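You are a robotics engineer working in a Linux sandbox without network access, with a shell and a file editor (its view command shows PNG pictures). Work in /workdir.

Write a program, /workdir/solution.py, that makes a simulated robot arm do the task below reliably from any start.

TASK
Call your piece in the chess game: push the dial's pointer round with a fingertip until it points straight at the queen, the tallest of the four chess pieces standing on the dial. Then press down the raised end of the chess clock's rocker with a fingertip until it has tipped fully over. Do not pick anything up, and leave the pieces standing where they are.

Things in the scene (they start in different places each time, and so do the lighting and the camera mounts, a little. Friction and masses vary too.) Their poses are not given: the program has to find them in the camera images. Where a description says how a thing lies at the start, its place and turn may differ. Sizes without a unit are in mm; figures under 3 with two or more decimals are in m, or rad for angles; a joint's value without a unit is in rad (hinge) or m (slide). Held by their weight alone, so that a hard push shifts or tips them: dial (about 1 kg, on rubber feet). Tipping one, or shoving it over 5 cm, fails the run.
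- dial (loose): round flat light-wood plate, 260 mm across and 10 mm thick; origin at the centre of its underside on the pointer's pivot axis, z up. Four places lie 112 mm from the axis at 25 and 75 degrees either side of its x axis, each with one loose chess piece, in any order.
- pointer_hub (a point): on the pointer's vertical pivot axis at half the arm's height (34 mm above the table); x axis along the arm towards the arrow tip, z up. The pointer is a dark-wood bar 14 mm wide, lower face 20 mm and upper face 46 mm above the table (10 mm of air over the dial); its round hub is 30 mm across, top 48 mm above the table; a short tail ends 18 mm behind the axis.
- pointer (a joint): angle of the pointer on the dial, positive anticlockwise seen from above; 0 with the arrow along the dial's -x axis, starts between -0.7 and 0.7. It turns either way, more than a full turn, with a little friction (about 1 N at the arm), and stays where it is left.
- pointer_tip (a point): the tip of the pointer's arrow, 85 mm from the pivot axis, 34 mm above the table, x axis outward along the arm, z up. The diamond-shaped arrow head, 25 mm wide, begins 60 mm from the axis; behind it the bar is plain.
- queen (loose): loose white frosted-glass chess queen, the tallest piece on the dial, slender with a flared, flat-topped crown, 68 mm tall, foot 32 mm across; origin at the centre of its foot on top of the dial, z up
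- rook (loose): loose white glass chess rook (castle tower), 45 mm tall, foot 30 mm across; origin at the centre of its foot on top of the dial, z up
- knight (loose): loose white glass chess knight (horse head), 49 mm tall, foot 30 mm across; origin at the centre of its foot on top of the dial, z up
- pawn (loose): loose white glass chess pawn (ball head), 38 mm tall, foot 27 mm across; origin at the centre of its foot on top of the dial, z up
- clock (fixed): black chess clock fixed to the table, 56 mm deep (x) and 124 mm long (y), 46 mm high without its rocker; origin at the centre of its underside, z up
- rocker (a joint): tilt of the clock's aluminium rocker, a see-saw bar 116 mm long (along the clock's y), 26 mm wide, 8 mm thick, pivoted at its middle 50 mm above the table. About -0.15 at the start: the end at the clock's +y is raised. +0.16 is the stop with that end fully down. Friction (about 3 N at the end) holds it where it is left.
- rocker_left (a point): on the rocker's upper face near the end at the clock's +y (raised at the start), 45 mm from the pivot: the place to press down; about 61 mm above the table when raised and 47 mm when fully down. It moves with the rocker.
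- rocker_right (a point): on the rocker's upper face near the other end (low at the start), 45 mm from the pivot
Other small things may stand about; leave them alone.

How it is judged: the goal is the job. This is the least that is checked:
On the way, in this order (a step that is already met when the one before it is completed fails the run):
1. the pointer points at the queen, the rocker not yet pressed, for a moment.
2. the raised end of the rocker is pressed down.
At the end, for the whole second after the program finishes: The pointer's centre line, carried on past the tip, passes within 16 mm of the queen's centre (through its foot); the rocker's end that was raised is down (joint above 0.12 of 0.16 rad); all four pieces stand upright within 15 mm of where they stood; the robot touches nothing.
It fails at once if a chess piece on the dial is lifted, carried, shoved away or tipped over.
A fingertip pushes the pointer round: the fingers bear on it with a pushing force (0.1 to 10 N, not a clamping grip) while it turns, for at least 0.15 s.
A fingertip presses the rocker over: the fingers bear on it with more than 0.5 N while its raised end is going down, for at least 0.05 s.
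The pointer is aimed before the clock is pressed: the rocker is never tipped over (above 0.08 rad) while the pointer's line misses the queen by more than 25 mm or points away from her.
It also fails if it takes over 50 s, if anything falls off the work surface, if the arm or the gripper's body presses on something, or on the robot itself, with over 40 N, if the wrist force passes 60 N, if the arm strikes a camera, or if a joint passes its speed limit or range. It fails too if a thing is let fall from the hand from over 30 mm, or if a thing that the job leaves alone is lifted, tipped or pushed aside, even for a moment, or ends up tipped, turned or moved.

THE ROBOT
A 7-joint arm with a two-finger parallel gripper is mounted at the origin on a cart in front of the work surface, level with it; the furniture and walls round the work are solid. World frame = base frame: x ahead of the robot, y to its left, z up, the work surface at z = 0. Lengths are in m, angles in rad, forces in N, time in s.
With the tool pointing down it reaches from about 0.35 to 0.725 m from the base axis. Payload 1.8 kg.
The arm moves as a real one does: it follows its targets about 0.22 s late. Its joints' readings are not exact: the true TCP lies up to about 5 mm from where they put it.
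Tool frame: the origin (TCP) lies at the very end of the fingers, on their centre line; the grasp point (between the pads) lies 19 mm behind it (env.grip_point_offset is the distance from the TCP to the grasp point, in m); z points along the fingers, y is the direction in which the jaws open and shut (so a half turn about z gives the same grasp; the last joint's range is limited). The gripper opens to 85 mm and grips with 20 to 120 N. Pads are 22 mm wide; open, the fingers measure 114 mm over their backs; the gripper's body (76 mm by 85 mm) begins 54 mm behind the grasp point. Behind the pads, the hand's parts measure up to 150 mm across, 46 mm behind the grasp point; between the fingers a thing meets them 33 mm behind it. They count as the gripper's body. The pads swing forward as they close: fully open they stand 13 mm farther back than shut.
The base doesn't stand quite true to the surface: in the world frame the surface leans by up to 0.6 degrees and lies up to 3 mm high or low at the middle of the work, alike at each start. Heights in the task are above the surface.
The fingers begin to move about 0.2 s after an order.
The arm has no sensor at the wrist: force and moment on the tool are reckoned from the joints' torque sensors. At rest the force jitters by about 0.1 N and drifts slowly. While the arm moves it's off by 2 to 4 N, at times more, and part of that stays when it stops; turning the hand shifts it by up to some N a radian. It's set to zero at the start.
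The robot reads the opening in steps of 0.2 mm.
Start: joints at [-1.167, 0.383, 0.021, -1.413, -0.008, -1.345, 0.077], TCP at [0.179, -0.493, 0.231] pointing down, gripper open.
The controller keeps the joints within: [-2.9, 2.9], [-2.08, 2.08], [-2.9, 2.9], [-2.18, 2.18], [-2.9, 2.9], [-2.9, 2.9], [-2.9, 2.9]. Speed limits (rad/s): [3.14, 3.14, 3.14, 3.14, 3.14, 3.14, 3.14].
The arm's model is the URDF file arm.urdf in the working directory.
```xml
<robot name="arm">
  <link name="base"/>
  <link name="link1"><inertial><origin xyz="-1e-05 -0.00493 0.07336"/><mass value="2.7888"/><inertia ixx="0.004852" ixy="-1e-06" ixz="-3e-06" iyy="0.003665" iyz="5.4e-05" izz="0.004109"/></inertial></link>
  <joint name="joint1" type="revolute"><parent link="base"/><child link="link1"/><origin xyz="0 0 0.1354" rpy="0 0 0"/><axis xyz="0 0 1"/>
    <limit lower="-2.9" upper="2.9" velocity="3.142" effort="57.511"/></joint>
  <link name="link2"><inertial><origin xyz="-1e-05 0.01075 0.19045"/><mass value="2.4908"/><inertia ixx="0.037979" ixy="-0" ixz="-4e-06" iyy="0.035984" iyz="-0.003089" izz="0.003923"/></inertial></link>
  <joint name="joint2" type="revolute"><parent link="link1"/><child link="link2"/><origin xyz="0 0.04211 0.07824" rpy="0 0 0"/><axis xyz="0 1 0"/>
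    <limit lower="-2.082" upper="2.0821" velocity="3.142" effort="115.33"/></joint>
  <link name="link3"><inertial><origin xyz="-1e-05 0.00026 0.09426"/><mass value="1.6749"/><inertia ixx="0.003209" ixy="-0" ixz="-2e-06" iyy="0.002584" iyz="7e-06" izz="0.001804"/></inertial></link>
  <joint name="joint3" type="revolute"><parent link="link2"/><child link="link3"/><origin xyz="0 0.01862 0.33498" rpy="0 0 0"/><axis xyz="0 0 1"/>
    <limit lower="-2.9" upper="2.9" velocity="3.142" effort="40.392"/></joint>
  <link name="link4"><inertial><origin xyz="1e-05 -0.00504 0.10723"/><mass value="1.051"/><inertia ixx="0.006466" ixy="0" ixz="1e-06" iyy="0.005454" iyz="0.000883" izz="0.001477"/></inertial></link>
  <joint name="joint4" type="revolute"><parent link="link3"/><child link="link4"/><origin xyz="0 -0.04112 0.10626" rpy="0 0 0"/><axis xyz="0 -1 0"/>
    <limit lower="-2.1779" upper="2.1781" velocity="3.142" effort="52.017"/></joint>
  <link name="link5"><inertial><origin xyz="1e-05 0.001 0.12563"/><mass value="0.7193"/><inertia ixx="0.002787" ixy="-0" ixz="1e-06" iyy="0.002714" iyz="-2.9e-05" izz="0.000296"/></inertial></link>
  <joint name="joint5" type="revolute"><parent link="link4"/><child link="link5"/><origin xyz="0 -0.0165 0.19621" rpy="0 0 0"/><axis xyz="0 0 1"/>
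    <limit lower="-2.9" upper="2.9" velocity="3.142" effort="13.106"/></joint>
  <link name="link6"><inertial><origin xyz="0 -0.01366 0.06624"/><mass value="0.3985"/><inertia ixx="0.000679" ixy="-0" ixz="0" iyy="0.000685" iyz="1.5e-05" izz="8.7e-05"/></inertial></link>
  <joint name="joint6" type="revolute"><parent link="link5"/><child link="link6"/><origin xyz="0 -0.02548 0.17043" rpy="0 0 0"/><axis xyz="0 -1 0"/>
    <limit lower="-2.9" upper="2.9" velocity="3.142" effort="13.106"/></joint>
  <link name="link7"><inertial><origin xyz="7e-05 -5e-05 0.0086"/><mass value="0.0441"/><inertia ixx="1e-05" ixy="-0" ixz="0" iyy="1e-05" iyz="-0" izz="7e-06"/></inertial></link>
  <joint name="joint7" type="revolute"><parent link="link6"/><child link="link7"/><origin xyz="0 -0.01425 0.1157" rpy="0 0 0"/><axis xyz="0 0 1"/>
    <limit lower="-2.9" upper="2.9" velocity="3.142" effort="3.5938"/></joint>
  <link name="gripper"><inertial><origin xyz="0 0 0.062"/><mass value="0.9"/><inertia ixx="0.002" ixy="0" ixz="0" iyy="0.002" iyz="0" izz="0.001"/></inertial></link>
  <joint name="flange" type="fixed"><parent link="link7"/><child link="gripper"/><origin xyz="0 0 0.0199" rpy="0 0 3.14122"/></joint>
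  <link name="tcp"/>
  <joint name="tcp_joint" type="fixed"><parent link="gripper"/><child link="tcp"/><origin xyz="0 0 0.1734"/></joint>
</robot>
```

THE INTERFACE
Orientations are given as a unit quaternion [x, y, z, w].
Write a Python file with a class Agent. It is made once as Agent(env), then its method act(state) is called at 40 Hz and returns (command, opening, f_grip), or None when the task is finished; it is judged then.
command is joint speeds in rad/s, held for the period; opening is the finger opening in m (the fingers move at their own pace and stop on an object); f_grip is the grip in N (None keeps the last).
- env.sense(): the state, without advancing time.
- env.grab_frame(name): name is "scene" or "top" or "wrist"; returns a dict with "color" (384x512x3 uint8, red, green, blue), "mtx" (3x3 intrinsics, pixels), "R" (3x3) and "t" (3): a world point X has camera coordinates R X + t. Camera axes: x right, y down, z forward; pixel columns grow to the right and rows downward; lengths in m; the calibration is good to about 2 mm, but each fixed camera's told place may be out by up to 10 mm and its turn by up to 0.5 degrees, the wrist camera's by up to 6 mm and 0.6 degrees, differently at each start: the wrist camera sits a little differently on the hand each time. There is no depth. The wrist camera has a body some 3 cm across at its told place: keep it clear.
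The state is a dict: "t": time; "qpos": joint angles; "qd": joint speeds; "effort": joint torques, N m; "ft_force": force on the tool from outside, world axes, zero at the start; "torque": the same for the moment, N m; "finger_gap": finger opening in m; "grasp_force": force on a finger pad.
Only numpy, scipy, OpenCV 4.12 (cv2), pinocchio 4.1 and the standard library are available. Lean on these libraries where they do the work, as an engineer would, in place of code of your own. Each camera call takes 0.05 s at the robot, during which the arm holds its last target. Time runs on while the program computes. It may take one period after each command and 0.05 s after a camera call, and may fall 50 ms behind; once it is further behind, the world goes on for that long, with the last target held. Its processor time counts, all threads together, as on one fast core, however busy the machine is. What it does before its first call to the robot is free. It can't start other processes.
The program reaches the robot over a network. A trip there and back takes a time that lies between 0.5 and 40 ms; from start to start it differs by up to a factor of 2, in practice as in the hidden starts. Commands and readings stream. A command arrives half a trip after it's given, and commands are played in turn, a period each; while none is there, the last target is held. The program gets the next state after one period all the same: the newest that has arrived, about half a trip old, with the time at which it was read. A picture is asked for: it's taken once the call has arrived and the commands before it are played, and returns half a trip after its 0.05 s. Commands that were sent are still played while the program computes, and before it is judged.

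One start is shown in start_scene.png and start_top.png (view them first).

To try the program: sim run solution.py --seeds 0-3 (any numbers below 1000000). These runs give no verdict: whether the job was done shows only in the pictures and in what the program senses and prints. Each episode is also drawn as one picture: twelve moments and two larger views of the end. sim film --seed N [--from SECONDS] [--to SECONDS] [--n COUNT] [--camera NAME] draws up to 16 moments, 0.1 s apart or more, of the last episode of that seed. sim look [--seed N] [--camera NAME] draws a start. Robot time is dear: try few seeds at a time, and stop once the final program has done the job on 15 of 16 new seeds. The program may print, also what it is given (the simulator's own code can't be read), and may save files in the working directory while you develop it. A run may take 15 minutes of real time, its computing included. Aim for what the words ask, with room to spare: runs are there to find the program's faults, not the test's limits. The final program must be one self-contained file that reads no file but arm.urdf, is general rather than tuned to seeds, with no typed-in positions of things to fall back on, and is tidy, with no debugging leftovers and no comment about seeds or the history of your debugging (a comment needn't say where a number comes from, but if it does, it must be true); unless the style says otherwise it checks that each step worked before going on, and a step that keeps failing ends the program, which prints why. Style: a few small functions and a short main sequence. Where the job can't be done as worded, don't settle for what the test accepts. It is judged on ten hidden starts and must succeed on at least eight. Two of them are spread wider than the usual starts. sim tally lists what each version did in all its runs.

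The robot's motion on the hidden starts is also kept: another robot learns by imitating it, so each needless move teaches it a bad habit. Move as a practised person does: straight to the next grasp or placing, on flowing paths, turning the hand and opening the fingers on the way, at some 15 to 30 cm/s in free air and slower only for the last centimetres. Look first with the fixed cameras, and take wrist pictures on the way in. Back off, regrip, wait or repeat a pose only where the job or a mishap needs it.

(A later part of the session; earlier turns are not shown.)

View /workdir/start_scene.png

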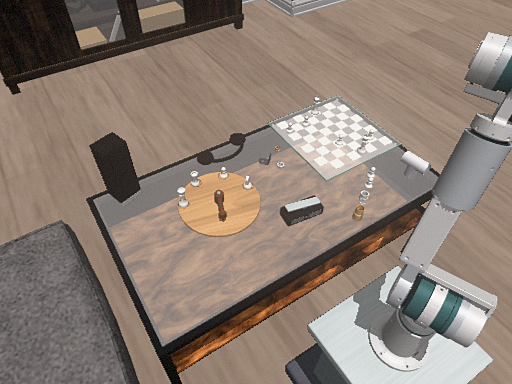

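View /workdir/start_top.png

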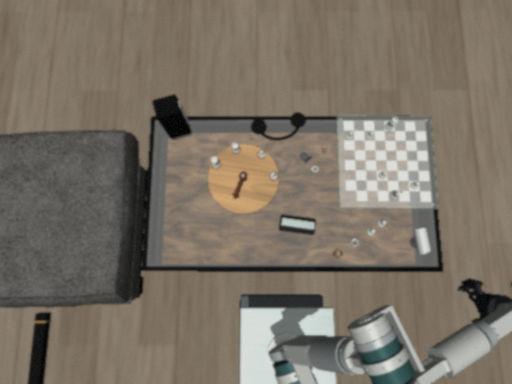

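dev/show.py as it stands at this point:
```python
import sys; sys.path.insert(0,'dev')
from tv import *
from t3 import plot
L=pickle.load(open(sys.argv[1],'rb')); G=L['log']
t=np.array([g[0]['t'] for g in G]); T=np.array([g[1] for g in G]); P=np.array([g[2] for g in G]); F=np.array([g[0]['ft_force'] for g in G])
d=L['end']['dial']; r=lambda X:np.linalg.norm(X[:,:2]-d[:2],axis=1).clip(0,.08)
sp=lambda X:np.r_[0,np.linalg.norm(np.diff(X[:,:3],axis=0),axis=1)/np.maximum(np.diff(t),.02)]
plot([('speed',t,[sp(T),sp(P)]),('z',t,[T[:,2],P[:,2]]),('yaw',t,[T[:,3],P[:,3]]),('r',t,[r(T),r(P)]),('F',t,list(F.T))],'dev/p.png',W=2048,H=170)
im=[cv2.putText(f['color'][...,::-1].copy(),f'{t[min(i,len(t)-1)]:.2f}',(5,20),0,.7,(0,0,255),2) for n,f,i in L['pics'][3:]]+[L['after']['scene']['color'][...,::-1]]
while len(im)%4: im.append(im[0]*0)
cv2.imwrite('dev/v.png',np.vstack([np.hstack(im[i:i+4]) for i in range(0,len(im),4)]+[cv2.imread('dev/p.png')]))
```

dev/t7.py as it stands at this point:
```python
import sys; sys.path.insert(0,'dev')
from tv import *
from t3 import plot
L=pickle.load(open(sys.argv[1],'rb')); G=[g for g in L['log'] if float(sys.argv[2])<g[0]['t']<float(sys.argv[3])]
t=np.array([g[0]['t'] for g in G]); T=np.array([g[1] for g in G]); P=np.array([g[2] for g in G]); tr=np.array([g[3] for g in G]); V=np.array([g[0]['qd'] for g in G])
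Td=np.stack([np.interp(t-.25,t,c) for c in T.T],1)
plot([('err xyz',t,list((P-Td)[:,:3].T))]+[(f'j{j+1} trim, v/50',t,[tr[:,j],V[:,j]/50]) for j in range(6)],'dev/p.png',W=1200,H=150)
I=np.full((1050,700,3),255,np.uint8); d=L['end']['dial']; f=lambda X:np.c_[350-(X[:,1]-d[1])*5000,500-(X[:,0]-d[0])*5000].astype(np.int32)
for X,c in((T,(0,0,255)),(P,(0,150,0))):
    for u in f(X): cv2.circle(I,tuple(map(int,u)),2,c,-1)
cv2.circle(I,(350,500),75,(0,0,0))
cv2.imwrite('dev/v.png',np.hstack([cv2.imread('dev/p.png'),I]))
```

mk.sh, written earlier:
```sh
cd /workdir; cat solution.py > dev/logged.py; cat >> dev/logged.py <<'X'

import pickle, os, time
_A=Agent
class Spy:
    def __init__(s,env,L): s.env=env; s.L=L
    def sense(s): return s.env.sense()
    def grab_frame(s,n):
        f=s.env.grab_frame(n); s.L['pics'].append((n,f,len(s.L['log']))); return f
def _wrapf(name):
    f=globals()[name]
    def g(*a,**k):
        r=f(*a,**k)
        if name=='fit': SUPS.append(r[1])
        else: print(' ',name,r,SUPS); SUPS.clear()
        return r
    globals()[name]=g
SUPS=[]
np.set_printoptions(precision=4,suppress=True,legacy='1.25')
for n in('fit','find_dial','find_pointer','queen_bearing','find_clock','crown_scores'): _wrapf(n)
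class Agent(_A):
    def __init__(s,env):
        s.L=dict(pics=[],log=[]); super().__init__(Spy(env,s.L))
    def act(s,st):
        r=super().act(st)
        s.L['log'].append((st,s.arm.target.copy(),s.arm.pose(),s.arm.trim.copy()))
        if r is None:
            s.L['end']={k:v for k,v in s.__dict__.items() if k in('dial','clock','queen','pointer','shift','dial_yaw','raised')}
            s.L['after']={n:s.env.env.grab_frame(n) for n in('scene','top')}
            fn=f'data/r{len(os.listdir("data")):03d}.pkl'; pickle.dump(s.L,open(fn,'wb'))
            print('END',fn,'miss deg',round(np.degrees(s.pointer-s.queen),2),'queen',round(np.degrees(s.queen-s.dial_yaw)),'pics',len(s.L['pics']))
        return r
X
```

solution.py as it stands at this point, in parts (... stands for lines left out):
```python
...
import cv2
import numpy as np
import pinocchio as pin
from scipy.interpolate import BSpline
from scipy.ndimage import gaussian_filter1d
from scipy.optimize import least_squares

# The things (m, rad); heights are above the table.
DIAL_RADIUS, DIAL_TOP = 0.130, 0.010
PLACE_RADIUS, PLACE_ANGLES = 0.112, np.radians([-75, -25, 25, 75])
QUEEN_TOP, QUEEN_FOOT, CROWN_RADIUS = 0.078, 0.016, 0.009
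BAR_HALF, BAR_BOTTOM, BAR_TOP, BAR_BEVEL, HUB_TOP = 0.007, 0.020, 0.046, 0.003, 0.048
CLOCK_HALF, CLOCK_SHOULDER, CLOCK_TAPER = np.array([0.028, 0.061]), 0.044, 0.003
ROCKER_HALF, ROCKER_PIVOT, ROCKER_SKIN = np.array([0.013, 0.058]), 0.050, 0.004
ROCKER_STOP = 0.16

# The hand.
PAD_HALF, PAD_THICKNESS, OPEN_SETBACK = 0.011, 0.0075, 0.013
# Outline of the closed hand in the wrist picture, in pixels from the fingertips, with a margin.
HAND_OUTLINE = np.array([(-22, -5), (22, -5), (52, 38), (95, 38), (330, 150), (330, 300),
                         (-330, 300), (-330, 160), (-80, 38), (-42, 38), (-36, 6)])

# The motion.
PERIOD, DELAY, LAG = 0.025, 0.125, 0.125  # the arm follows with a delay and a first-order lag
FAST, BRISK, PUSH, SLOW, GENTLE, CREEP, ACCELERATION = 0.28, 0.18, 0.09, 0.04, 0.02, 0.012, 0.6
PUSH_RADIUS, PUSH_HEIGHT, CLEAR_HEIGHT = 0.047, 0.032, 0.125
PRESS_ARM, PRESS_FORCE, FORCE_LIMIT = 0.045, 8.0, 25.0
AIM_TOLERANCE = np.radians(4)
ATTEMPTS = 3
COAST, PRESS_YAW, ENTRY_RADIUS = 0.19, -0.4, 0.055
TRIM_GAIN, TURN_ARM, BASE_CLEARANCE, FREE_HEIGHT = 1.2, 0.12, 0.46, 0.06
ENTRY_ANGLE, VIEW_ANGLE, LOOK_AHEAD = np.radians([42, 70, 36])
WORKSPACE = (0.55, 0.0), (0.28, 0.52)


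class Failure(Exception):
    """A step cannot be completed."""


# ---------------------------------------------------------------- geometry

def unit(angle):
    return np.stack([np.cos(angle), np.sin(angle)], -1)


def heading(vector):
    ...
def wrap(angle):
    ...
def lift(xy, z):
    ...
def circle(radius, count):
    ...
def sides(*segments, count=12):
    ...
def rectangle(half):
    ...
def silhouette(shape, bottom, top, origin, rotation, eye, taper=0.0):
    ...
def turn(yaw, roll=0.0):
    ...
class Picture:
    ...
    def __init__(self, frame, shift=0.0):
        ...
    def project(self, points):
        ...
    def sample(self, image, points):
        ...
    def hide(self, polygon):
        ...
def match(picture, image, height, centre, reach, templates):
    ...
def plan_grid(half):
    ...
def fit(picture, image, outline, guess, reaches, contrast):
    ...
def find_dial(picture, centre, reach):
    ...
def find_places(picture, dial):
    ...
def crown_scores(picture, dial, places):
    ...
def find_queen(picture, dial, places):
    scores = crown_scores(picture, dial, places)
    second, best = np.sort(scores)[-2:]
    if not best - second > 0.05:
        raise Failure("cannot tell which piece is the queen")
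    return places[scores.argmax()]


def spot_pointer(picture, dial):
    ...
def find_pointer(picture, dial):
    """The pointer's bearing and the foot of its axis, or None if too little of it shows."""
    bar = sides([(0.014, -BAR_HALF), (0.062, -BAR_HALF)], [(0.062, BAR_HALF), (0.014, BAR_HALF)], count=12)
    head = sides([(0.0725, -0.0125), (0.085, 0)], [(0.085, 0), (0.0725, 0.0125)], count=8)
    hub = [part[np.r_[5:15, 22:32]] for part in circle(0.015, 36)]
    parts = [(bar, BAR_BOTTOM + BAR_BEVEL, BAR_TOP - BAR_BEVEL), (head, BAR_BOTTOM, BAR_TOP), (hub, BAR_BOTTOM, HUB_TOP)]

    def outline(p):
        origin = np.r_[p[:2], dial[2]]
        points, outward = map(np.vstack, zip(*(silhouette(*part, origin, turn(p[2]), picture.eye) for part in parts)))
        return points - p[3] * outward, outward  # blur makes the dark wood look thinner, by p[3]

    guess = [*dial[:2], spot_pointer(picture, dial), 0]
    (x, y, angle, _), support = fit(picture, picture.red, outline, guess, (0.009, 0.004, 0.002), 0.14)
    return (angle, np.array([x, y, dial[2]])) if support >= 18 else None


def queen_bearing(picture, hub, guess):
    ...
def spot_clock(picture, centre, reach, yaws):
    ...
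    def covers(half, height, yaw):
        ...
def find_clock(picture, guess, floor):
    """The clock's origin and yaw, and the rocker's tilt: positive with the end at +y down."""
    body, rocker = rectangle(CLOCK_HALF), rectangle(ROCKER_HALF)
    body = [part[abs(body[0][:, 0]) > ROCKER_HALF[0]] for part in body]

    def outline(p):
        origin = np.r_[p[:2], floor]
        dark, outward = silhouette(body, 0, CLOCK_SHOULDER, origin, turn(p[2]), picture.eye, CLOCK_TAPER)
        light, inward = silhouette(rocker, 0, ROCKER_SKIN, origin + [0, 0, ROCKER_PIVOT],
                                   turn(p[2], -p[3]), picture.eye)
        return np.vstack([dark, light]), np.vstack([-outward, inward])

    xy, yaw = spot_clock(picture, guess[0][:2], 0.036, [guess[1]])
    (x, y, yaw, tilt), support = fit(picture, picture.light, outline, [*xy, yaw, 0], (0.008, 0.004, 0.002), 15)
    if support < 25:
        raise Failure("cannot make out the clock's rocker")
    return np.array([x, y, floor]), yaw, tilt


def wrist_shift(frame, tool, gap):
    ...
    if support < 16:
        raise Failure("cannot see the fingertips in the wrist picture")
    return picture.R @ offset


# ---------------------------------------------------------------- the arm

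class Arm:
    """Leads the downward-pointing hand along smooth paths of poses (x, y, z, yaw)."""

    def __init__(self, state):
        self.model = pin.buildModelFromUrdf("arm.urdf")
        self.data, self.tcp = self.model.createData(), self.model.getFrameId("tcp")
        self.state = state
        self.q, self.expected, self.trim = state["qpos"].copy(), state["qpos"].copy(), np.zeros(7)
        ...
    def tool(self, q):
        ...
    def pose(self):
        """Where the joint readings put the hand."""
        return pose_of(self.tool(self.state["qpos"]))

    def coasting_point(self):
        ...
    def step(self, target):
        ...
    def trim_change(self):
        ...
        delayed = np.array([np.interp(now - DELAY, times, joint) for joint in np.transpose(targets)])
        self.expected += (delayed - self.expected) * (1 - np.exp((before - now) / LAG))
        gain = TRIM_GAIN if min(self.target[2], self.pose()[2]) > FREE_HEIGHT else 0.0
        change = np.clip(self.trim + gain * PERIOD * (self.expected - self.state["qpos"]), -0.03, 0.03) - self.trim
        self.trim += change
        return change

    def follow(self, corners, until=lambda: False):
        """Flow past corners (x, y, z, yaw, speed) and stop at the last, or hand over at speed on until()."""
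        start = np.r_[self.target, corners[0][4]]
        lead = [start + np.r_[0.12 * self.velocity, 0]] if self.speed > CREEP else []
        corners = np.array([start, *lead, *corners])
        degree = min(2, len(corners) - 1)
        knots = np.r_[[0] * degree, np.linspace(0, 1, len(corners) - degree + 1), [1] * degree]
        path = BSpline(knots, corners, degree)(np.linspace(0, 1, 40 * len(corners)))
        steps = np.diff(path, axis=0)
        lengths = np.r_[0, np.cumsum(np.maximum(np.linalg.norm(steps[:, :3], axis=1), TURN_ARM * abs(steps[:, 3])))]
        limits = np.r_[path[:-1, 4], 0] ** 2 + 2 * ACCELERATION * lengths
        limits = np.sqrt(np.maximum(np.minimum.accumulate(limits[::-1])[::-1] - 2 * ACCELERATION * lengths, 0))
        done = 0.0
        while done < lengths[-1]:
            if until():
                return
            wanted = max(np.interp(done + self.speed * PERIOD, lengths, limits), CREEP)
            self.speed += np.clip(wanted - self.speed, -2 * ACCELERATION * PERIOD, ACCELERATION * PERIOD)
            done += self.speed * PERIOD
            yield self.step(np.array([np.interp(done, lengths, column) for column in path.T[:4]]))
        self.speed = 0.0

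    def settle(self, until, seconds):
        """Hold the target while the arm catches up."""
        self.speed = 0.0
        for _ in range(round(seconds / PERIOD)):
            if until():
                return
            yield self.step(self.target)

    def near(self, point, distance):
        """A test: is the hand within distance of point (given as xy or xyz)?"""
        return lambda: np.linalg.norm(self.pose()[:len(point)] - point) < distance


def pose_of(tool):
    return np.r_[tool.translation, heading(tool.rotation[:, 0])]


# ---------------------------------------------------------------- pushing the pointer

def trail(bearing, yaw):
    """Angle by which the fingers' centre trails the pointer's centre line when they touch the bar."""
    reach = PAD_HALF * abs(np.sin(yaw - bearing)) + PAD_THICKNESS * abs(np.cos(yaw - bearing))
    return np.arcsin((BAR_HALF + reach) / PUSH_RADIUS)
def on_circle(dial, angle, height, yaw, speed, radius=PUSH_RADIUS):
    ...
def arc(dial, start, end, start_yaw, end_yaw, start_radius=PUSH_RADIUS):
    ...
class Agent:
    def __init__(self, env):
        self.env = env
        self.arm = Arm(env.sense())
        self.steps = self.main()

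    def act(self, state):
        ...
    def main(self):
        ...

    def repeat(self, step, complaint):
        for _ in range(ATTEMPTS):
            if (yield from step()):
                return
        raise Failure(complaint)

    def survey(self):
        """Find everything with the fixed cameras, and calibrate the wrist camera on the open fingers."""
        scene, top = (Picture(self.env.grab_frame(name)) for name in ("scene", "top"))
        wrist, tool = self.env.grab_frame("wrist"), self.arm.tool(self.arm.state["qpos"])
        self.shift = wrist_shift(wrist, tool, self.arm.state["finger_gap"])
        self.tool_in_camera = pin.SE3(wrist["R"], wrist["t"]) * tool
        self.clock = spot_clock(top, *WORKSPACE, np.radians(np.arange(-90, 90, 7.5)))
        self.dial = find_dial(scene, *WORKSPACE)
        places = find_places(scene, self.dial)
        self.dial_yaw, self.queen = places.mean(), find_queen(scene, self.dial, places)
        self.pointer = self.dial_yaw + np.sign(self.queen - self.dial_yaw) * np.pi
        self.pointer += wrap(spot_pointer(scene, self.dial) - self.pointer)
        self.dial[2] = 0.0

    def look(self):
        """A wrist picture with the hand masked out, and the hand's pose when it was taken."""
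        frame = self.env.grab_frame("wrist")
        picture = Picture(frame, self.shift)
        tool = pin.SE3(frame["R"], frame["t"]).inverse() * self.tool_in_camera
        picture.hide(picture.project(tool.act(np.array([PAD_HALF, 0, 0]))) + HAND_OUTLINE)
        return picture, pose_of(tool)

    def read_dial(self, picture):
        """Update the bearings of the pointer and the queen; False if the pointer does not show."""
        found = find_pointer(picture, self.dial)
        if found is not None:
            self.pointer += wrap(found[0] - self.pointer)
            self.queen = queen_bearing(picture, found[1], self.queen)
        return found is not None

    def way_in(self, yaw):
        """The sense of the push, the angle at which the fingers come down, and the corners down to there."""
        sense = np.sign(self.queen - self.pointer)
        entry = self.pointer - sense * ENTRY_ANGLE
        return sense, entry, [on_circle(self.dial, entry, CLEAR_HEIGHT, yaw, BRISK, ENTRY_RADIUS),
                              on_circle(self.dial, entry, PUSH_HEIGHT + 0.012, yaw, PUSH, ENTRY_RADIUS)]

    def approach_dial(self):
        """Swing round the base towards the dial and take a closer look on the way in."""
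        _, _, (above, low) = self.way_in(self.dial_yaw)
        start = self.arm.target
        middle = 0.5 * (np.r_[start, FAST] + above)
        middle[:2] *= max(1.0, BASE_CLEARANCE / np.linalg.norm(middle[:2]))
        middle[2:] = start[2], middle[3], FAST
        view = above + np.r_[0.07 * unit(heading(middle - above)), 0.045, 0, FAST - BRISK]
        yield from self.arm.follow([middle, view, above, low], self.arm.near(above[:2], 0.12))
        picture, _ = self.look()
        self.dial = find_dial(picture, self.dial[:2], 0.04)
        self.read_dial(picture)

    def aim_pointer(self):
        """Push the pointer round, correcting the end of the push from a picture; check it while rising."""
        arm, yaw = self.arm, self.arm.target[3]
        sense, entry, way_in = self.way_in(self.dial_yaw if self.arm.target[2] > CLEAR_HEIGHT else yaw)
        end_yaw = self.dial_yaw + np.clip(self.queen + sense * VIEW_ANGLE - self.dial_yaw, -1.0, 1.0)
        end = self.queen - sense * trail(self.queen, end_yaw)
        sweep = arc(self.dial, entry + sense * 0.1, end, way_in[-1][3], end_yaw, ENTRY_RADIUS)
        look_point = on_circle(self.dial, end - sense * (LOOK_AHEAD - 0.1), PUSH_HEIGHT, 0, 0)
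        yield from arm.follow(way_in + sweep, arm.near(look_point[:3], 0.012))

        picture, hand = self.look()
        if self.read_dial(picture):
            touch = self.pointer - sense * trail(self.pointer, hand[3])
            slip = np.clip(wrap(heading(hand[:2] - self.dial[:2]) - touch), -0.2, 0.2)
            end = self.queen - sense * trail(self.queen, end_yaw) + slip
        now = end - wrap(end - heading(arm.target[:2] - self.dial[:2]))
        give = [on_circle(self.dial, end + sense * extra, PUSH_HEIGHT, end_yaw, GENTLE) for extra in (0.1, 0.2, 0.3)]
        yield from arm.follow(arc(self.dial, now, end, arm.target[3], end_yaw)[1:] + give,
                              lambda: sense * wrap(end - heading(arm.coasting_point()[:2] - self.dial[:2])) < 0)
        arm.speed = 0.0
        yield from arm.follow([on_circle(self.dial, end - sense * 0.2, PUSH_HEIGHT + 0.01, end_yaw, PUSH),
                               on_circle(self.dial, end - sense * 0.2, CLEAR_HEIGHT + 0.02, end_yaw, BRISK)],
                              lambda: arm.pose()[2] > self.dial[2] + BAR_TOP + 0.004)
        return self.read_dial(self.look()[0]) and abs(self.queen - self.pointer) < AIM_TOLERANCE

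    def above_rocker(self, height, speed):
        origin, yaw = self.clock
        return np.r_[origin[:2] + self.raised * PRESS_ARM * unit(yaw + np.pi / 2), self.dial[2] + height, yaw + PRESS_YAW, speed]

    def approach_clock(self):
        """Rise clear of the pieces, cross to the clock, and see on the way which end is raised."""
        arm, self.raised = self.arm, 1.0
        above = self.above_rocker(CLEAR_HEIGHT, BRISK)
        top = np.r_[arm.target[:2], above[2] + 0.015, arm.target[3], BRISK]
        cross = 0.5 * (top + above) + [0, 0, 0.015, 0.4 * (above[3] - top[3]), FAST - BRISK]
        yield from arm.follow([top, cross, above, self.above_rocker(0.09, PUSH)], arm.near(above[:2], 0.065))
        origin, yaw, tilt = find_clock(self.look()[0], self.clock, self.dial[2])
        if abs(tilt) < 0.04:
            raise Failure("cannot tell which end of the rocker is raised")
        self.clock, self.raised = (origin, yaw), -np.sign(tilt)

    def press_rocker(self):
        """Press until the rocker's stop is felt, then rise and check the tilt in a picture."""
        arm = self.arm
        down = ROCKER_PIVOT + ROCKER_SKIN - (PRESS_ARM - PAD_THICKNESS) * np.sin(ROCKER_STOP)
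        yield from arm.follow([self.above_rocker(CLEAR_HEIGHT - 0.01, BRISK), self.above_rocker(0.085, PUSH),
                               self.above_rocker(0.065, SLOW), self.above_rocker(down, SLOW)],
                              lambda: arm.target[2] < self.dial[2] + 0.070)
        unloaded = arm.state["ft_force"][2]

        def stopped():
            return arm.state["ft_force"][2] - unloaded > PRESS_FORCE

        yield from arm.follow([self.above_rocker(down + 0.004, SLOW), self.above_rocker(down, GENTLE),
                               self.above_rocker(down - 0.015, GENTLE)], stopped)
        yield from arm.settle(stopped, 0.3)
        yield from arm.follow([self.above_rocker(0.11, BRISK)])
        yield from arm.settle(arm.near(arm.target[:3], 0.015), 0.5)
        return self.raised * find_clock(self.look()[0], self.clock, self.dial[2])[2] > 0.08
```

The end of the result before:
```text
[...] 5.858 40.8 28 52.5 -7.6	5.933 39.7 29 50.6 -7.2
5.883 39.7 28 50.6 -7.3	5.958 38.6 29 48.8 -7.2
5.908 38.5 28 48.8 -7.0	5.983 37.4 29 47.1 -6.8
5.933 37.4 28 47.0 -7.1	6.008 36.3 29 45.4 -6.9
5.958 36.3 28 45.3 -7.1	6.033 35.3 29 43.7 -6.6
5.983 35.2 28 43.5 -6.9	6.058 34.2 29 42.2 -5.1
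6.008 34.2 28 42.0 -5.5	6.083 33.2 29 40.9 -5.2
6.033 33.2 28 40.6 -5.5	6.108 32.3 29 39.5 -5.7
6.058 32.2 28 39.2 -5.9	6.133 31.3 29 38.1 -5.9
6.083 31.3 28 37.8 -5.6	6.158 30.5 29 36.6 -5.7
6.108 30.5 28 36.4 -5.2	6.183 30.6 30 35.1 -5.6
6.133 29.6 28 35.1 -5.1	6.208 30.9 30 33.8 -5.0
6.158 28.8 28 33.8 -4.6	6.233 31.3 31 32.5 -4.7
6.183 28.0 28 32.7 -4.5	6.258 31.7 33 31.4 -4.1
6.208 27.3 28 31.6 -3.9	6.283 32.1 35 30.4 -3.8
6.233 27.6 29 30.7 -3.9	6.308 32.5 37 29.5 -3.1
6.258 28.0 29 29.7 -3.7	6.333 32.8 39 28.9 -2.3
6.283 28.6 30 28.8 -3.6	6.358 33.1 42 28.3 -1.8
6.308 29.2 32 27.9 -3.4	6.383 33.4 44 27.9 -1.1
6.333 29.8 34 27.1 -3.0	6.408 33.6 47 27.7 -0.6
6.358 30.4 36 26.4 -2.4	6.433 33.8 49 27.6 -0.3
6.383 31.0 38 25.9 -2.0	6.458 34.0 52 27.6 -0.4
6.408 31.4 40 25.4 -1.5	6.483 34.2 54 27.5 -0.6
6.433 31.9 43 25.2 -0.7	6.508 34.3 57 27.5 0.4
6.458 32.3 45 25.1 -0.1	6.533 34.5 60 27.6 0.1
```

```bash
cd /workdir; python - <<'E'
s=open('solution.py').read()
a=s.index('# The things (m, rad)'); b=s.index('class Failure')
s=s[:a]+'''# The things (m, rad); heights are above the table.
WORKSPACE = (0.55, 0.0), (0.28, 0.52)  # centre and half size of the area searched
DIAL_RADIUS, DIAL_TOP = 0.130, 0.010
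PLACE_RADIUS, PLACE_ANGLES = 0.112, np.radians([-75, -25, 25, 75])
QUEEN_TOP, QUEEN_FOOT = 0.078, 0.016
BAR_HALF, BAR_BOTTOM, BAR_TOP, BAR_BEVEL = 0.007, 0.020, 0.046, 0.003
HUB_RADIUS, HUB_TOP = 0.015, 0.048
CLOCK_HALF, CLOCK_SHOULDER, CLOCK_TAPER = np.array([0.028, 0.061]), 0.044, 0.003
ROCKER_HALF, ROCKER_PIVOT, ROCKER_SKIN, ROCKER_STOP = np.array([0.013, 0.058]), 0.050, 0.004, 0.16

# The hand. Its outline in the wrist picture, closed and with a margin, is in pixels from the fingertips.
PAD_HALF, PAD_THICKNESS, OPEN_SETBACK = 0.011, 0.0075, 0.013
HAND_OUTLINE = np.array([(-22, -5), (22, -5), (52, 38), (95, 38), (330, 150), (330, 300),
                         (-330, 300), (-330, 160), (-80, 38), (-42, 38), (-36, 6)])

# The arm follows with a delay and a first-order lag, and runs on for COAST when turned back (s).
PERIOD, DELAY, LAG, COAST = 0.025, 0.125, 0.125, 0.14
FAST, BRISK, PUSH, SLOW, GENTLE, CREEP = 0.28, 0.18, 0.09, 0.04, 0.02, 0.01  # m/s
ACCELERATION, TURN_ARM = 0.6, 0.12  # a radian of yaw counts as TURN_ARM of path
TRIM_GAIN, FREE_HEIGHT = 1.2, 0.06  # the joints are trimmed only above FREE_HEIGHT, out of contact
BASE_CLEARANCE, CLEAR_HEIGHT = 0.46, 0.125

# The push and the press.
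ENTRY_RADIUS, PUSH_RADIUS, PUSH_HEIGHT = 0.055, 0.047, 0.032
ENTRY_ANGLE = np.radians(42)  # the fingers come down this far behind the pointer
LOOK_AHEAD = np.radians(36)  # the last part of the push, which a picture corrects
VIEW_ANGLE, PRESS_YAW = np.radians(70), -0.4  # turns of the hand that keep pointer and rocker in view
AIM_TOLERANCE = np.radians(4)
PRESS_ARM, PRESS_FORCE, FORCE_LIMIT = 0.045, 8.0, 25.0
ATTEMPTS = 3


'''+s[b:]
s=s.replace("circle(0.015, 36)","circle(HUB_RADIUS, 36)")
s=s.replace("if not best - second > 0.05:","if not best - second > 0.08:")
a=s.index('    def follow(self'); b=s.index('    def settle(')
s=s[:a]+'''    def follow(self, corners, until=lambda: False):
        """Flow past corners (x, y, z, yaw, speed) and stop at the last, or hand over at speed on until()."""
        start = np.r_[self.target, max(self.speed, corners[0][4])]
        lead = [start + np.r_[0.12 * self.velocity, 0]] if self.speed > CREEP else []
        lengths, poses, speeds = plan_path(np.array([start, *lead, *corners]))
        done = 0.0
        while done < lengths[-1]:
            if until():
                return
            wanted = max(np.interp(done + self.speed * PERIOD, lengths, speeds), CREEP)
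            self.speed += np.clip(wanted - self.speed, -2 * ACCELERATION * PERIOD, ACCELERATION * PERIOD)
            done += self.speed * PERIOD
            yield self.step(np.array([np.interp(done, lengths, column) for column in poses.T]))
        self.speed = 0.0

'''+s[b:]
s=s.replace('''class Arm:
''','''def plan_path(corners):
    """Round off corners (x, y, z, yaw, speed): distances along the path, poses, and speeds that allow for
    its bends and for braking."""
    degree = min(2, len(corners) - 1)
    knots = np.r_[[0] * degree, np.linspace(0, 1, len(corners) - degree + 1), [1] * degree]
    path = BSpline(knots, corners, degree)(np.linspace(0, 1, 40 * len(corners)))
    steps = np.diff(path[:, :4], axis=0) * [1, 1, 1, TURN_ARM]
    sizes = np.linalg.norm(steps, axis=1) + 1e-9
    bends = np.linalg.norm(np.diff(steps / sizes[:, None], axis=0), axis=1) / sizes[1:] + 1e-9
    lengths = np.r_[0, np.cumsum(sizes)]
    squares = np.minimum(path[:, 4] ** 2, np.r_[np.inf, 2 * ACCELERATION / bends, 0]) + 2 * ACCELERATION * lengths
    squares = np.minimum.accumulate(squares[::-1])[::-1] - 2 * ACCELERATION * lengths
    return lengths, path[:, :4], np.sqrt(np.maximum(squares, 0))


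class Arm:
''')
s=s.replace('''        return pose_of(self.tool(self.state["qpos"]))''','''        tool = self.tool(self.state["qpos"])
        return np.r_[tool.translation, heading(tool.rotation[:, 0])]''')
s=s.replace('''def pose_of(tool):
    return np.r_[tool.translation, heading(tool.rotation[:, 0])]


''','')
a=s.index('    def survey(self)')
s=s[:a]+'''    def survey(self):
        """Find everything with the fixed cameras, and calibrate the wrist camera on the open fingers."""
        scene, top = (Picture(self.env.grab_frame(name)) for name in ("scene", "top"))
        wrist, tool = self.env.grab_frame("wrist"), self.arm.tool(self.arm.state["qpos"])
        self.shift = wrist_shift(wrist, tool, self.arm.state["finger_gap"])
        self.hand_mask = Picture(wrist, self.shift).project(tool.act(np.array([PAD_HALF, 0, 0]))) + HAND_OUTLINE
        self.clock = spot_clock(top, *WORKSPACE, np.radians(np.arange(-90, 90, 7.5)))
        dial = find_dial(scene, *WORKSPACE)
        places = find_places(scene, dial)
        self.dial, self.dial_yaw, self.queen = lift(dial[:2], 0), places.mean(), find_queen(scene, dial, places)
        home = self.dial_yaw + np.sign(self.queen - self.dial_yaw) * np.pi  # go round by the queen's side
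        self.pointer = home + wrap(spot_pointer(scene, dial) - home)

    def look(self):
        """A wrist picture with the hand masked out."""
        picture = Picture(self.env.grab_frame("wrist"), self.shift)
        picture.hide(self.hand_mask)
        return picture

    def read_dial(self, picture):
        """Update the axis and the bearings of pointer and queen; False if the pointer does not show."""
        found = find_pointer(picture, self.dial)
        if found is None:
            return False
        self.pointer, self.dial = self.pointer + wrap(found[0] - self.pointer), found[1]
        self.queen = queen_bearing(picture, self.dial, self.queen)
        return True

    def plan_push(self):
        """The sense of the push, the hand's last yaw, and the corners from above the dial to the queen."""
        sense = np.sign(self.queen - self.pointer)
        last_yaw = self.dial_yaw + np.clip(self.queen + sense * VIEW_ANGLE - self.dial_yaw, -1.4, 1.4)
        yaw = self.dial_yaw if abs(self.queen - self.pointer) > LOOK_AHEAD else last_yaw
        entry = self.pointer - sense * ENTRY_ANGLE
        return sense, last_yaw, [on_circle(self.dial, entry, CLEAR_HEIGHT, yaw, BRISK, ENTRY_RADIUS),
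                                 on_circle(self.dial, entry, PUSH_HEIGHT + 0.012, yaw, PUSH, ENTRY_RADIUS),
                                 *arc(self.dial, entry + sense * 0.1, self.push_end(sense, last_yaw),
                                      yaw, last_yaw, ENTRY_RADIUS)]

    def push_end(self, sense, yaw):
        """Bearing of the fingers from the axis when the pointer is on the queen."""
        return self.queen - sense * trail(self.queen, yaw) + self.aim_offset

    def approach_dial(self):
        """Swing round the base towards the dial and take a closer look on the way in."""
        above, low = self.plan_push()[2][:2]
        middle = 0.5 * (np.r_[self.arm.target, FAST] + above)
        middle[:2] *= max(1.0, BASE_CLEARANCE / np.linalg.norm(middle[:2]))
        middle[2], middle[4] = self.arm.target[2], FAST
        view = above + np.r_[0.07 * unit(heading(middle - above)), 0.045, 0, FAST - BRISK]
        yield from self.arm.follow([middle, view, above, low], self.arm.near(above[:2], 0.12))
        picture = self.look()
        self.dial = find_dial(picture, self.dial[:2], 0.04)
        self.read_dial(picture)

    def aim_pointer(self):
        """Push the pointer round, correcting the end of the push from a picture; check it while rising."""
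        arm, (sense, yaw, corners) = self.arm, self.plan_push()

        def to_go(point):
            return sense * wrap(self.push_end(sense, yaw) - heading(point[:2] - self.dial[:2]))

        yield from arm.follow(corners, lambda: 0 < to_go(arm.pose()) < LOOK_AHEAD + 0.1
                              and arm.pose()[2] < self.dial[2] + BAR_TOP)
        self.read_dial(self.look())
        end = self.push_end(sense, yaw)
        rest = arc(self.dial, end - sense * max(to_go(arm.target), 0), end, arm.target[3], yaw)[1:]
        give = [on_circle(self.dial, end + sense * extra, PUSH_HEIGHT, yaw, GENTLE) for extra in (0.15, 0.3, 0.4)]
        yield from arm.follow(rest + give, lambda: to_go(arm.coasting_point()) < 0)

        arm.speed = 0.0
        yield from arm.follow([on_circle(self.dial, end - sense * 0.2, PUSH_HEIGHT + 0.01, yaw, PUSH),
                               on_circle(self.dial, end - sense * 0.2, CLEAR_HEIGHT + 0.02, yaw, BRISK)],
                              lambda: arm.pose()[2] > self.dial[2] + HUB_TOP)
        seen = self.read_dial(self.look())
        self.aim_offset += 0.5 * np.clip(self.queen - self.pointer, -0.15, 0.15)
        return seen and abs(self.queen - self.pointer) < AIM_TOLERANCE

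    def above_rocker(self, height, speed):
        """A corner over the rocker's raised end."""
        xy, yaw = self.clock
        return np.r_[xy + self.raised * PRESS_ARM * unit(yaw + np.pi / 2), self.dial[2] + height, yaw + PRESS_YAW, speed]

    def read_clock(self):
        """Update the clock's place from a wrist picture; returns the rocker's tilt."""
        self.clock, tilt = find_clock(self.look(), self.clock, self.dial[2])
        return tilt

    def approach_clock(self):
        """Rise clear of the pieces, cross to the clock, and see on the way which end is raised."""
        arm, above = self.arm, self.above_rocker(CLEAR_HEIGHT, BRISK)
        top = np.r_[arm.target[:2], above[2] + 0.015, arm.target[3], BRISK]
        cross = 0.5 * (top + above) + [0, 0, 0.015, 0.3 * (above[3] - top[3]), FAST - BRISK]
        yield from arm.follow([top, cross, above, self.above_rocker(0.09, PUSH)], arm.near(above[:2], 0.075))
        tilt = self.read_clock()
        if abs(tilt) < 0.04:
            raise Failure("cannot tell which end of the rocker is raised")
        self.raised = -np.sign(tilt)

    def press_rocker(self):
        """Press until the rocker's stop is felt, then rise and check the tilt in a picture."""
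        arm = self.arm
        down = ROCKER_PIVOT + ROCKER_SKIN - (PRESS_ARM - PAD_HALF) * np.sin(ROCKER_STOP)
        yield from arm.follow([self.above_rocker(CLEAR_HEIGHT - 0.01, BRISK), self.above_rocker(0.085, PUSH),
                               self.above_rocker(0.065, SLOW), self.above_rocker(down, SLOW)],
                              lambda: arm.target[2] < self.dial[2] + 0.070)
        unloaded = arm.state["ft_force"][2]

        def stopped():
            return arm.state["ft_force"][2] - unloaded > PRESS_FORCE

        yield from arm.follow([self.above_rocker(down + 0.004, SLOW), self.above_rocker(down, GENTLE),
                               self.above_rocker(down - 0.015, GENTLE)], stopped)
        yield from arm.settle(stopped, 0.3)
        yield from arm.follow([self.above_rocker(0.11, BRISK)])
        yield from arm.settle(arm.near(arm.target[:3], 0.015), 0.5)
        return self.raised * self.read_clock() > 0.08
'''
s=s.replace("guess[0][:2], 0.036","guess[0], 0.036").replace("return np.array([x, y, floor]), yaw, tilt","return (np.array([x, y]), yaw), tilt").replace("The clock's origin and yaw, and","The clock's place and yaw, and")
s=s.replace("""        self.steps = self.main()
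""","""        self.aim_offset = 0.0  # learnt from a push that missed
        self.raised = 1.0  # which end of the clock's y axis is up; checked on the way in
        self.steps = self.main()
""")
open('solution.py','w').write(s)
E
sed -i 's/^_fit=S.fit/def pose_of(tool): return np.r_[tool.translation, heading(tool.rotation[:, 0])]\n_fit=S.fit/' dev/tv.py; sed -i "s/'spot_pointer',//" dev/mk.sh; sh dev/mk.sh; sim run dev/logged.py --seeds 2; python dev/show.py data/r008.pkl
```

View /workdir/dev/v.png

```text
seed 2: ran (11.23 s)
  peaks (forces smoothed over 0.04 s; joint_speed as a share of its limit): {'wrist_N': 23.03, 'joint_speed': 0.42}
  printed:
      find_dial [ 0.5465  0.1871 -0.012 ] [32, 76]
      crown_scores [-0.1708 -0.2287  0.5184 -0.2216] []
      find_dial [ 0.5446  0.1837 -0.0027] [60]
      find_pointer (3.2045564534773274, array([ 0.5438,  0.1849, -0.0027])) [60]
      queen_bearing -0.03065793777704945 [29]
      find_pointer (0.696636545296169, array([ 0.5436,  0.1834, -0.0027])) [32]
      queen_bearing -0.05412424578865632 [22]
      find_pointer (6.235567908796972, array([ 0.5433,  0.1828, -0.0027])) [37]
      queen_bearing -0.03920268152790468 [27]
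      find_clock ((array([ 0.5546, -0.0584]), 0.0025264110029000184), -0.1435407220131081) [42]
    Stopped: the hand met something unexpected
    END data/r008.pkl miss deg -0.48 queen 26 pics 7
seed 2 drawn, picture: /workdir/pics/film_9_2.png
1 run
```

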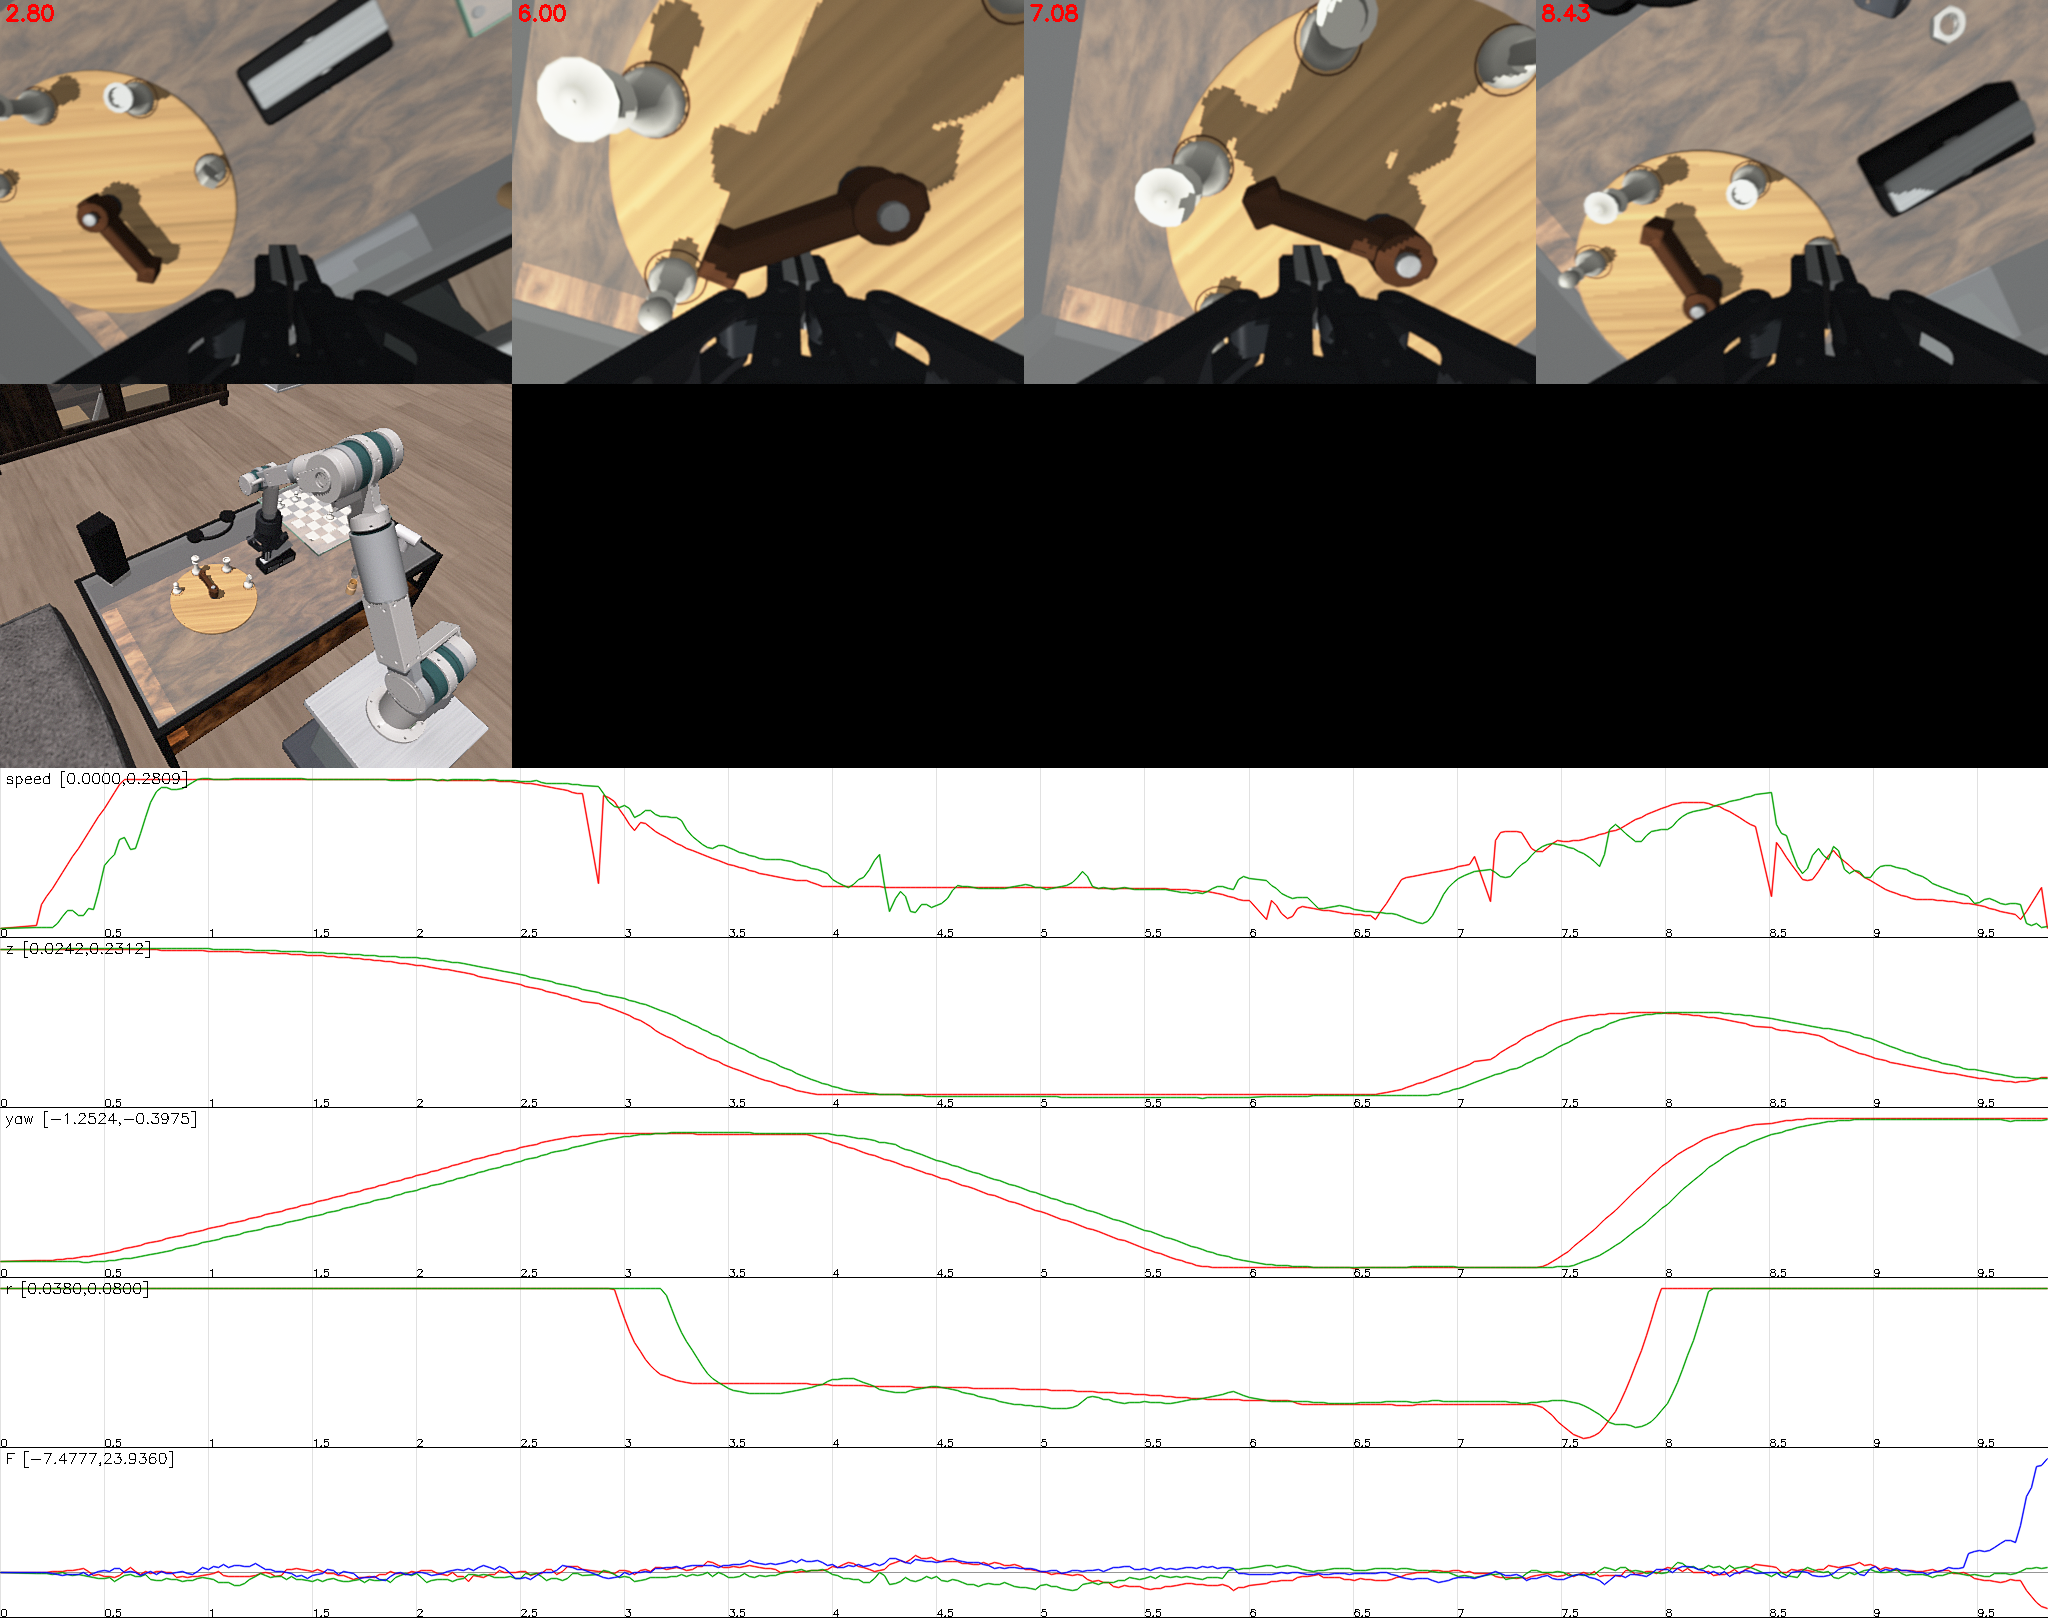

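```bash
cd /workdir; cat > dev/tc.py <<'E'
import sys,pickle,numpy as np
np.set_printoptions(precision=1,suppress=True)
L=pickle.load(open(sys.argv[1],'rb')); d=L['end']['dial']; xy,yaw=L['end']['clock']; p=xy+.045*np.array([-np.sin(yaw),np.cos(yaw)])
for g in L['log'][L['pics'][6][2]:]:
    if min(g[1][2],g[2][2])<.08: print(round(g[0]['t'],3),round(1e3*(g[1][2]-d[2]),1),round(1e3*(g[2][2]-d[2]),1),1e3*(g[2][:2]-p),g[0]['ft_force'])
E
python dev/tc.py data/r008.pkl; python dev/t7.py data/r008.pkl 3 7.2
```

View /workdir/dev/v.png

```text
9.008 82.0 106.8 [1.7 2.2] [1.2 0.2 1.3]
9.033 80.1 104.2 [0.9 1.4] [ 0.5 -0.1  0.2]
9.058 78.3 101.3 [0.4 0.8] [1.  0.1 0.6]
9.083 76.5 98.5 [-0.1  0.2] [0.7 0.2 0.4]
9.108 74.9 95.7 [-0.5  0. ] [0.4 0.5 0.7]
9.133 73.4 93.0 [-0.8 -0.1] [ 0.3 -0.2  0.4]
9.158 72.0 90.3 [-1.1 -0.3] [ 0.4 -0.6  0.3]
9.183 70.6 87.7 [-1.4 -0.7] [ 0.4 -0.5  0.2]
9.208 69.2 85.3 [-1.6 -1.3] [ 0.1 -0.5 -0.1]
9.233 67.9 83.0 [-1.7 -1.9] [ 0.2 -0.4  0. ]
9.258 66.6 80.8 [-1.9 -2.4] [ 0.4 -0.7 -0.4]
9.283 65.3 78.7 [-2.  -2.8] [ 0.6 -1.   0. ]
9.308 63.9 76.8 [-2.  -2.9] [ 0.3 -0.7  0.1]
9.333 62.7 74.9 [-2.1 -2.8] [ 0.3 -0.7  0.3]
9.358 61.4 73.1 [-2.1 -2.7] [ 0.4 -0.2  0.9]
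9.383 60.2 71.4 [-2.1 -2.6] [-0.3 -0.1  0.7]
9.408 59.0 69.8 [-2.1 -2.5] [-0.2 -0.3  0.7]
9.433 57.8 68.2 [-2.1 -2.4] [ 0.  -0.4  1. ]
9.458 56.7 66.7 [-2.1 -2.2] [-0.5 -0.8  4. ]
9.483 55.6 65.6 [-2. -2.] [-1.3 -0.4  4.3]
9.508 54.5 64.4 [-2.  -1.8] [-1.5 -0.7  4.5]
9.533 53.5 63.1 [-2.  -1.6] [-1.7 -0.9  4.5]
9.558 52.6 61.7 [-2.  -1.4] [-1.8 -0.8  4.6]
9.583 51.8 60.4 [-2.  -1.3] [-1.9 -0.3  5.2]
9.608 51.0 59.3 [-2.  -1.2] [-2.1 -0.2  6.1]
9.633 50.3 58.2 [-1.9 -1.1] [-2.  -0.2  6.6]
9.658 49.6 57.0 [-1.9 -1.1] [-1.6 -0.4  6.7]
9.683 48.9 55.9 [-1.9 -1.1] [-1.6 -0.2  6.3]
9.708 49.3 54.8 [-1.9 -1.1] [-1.8  0.2  9.8]
9.733 50.1 54.6 [-1.8 -1.2] [-3.9  0.9 15.9]
9.758 51.2 54.5 [-1.8 -1.2] [-5.1  0.8 17.7]
9.783 52.7 54.3 [-1.8 -1.2] [-6.3  1.1 22.2]
9.808 54.6 54.3 [-1.7 -1.2] [-7.1  0.8 22.3]
9.833 54.6 54.2 [-1.7 -1.2] [-7.5  0.9 23.9]
```

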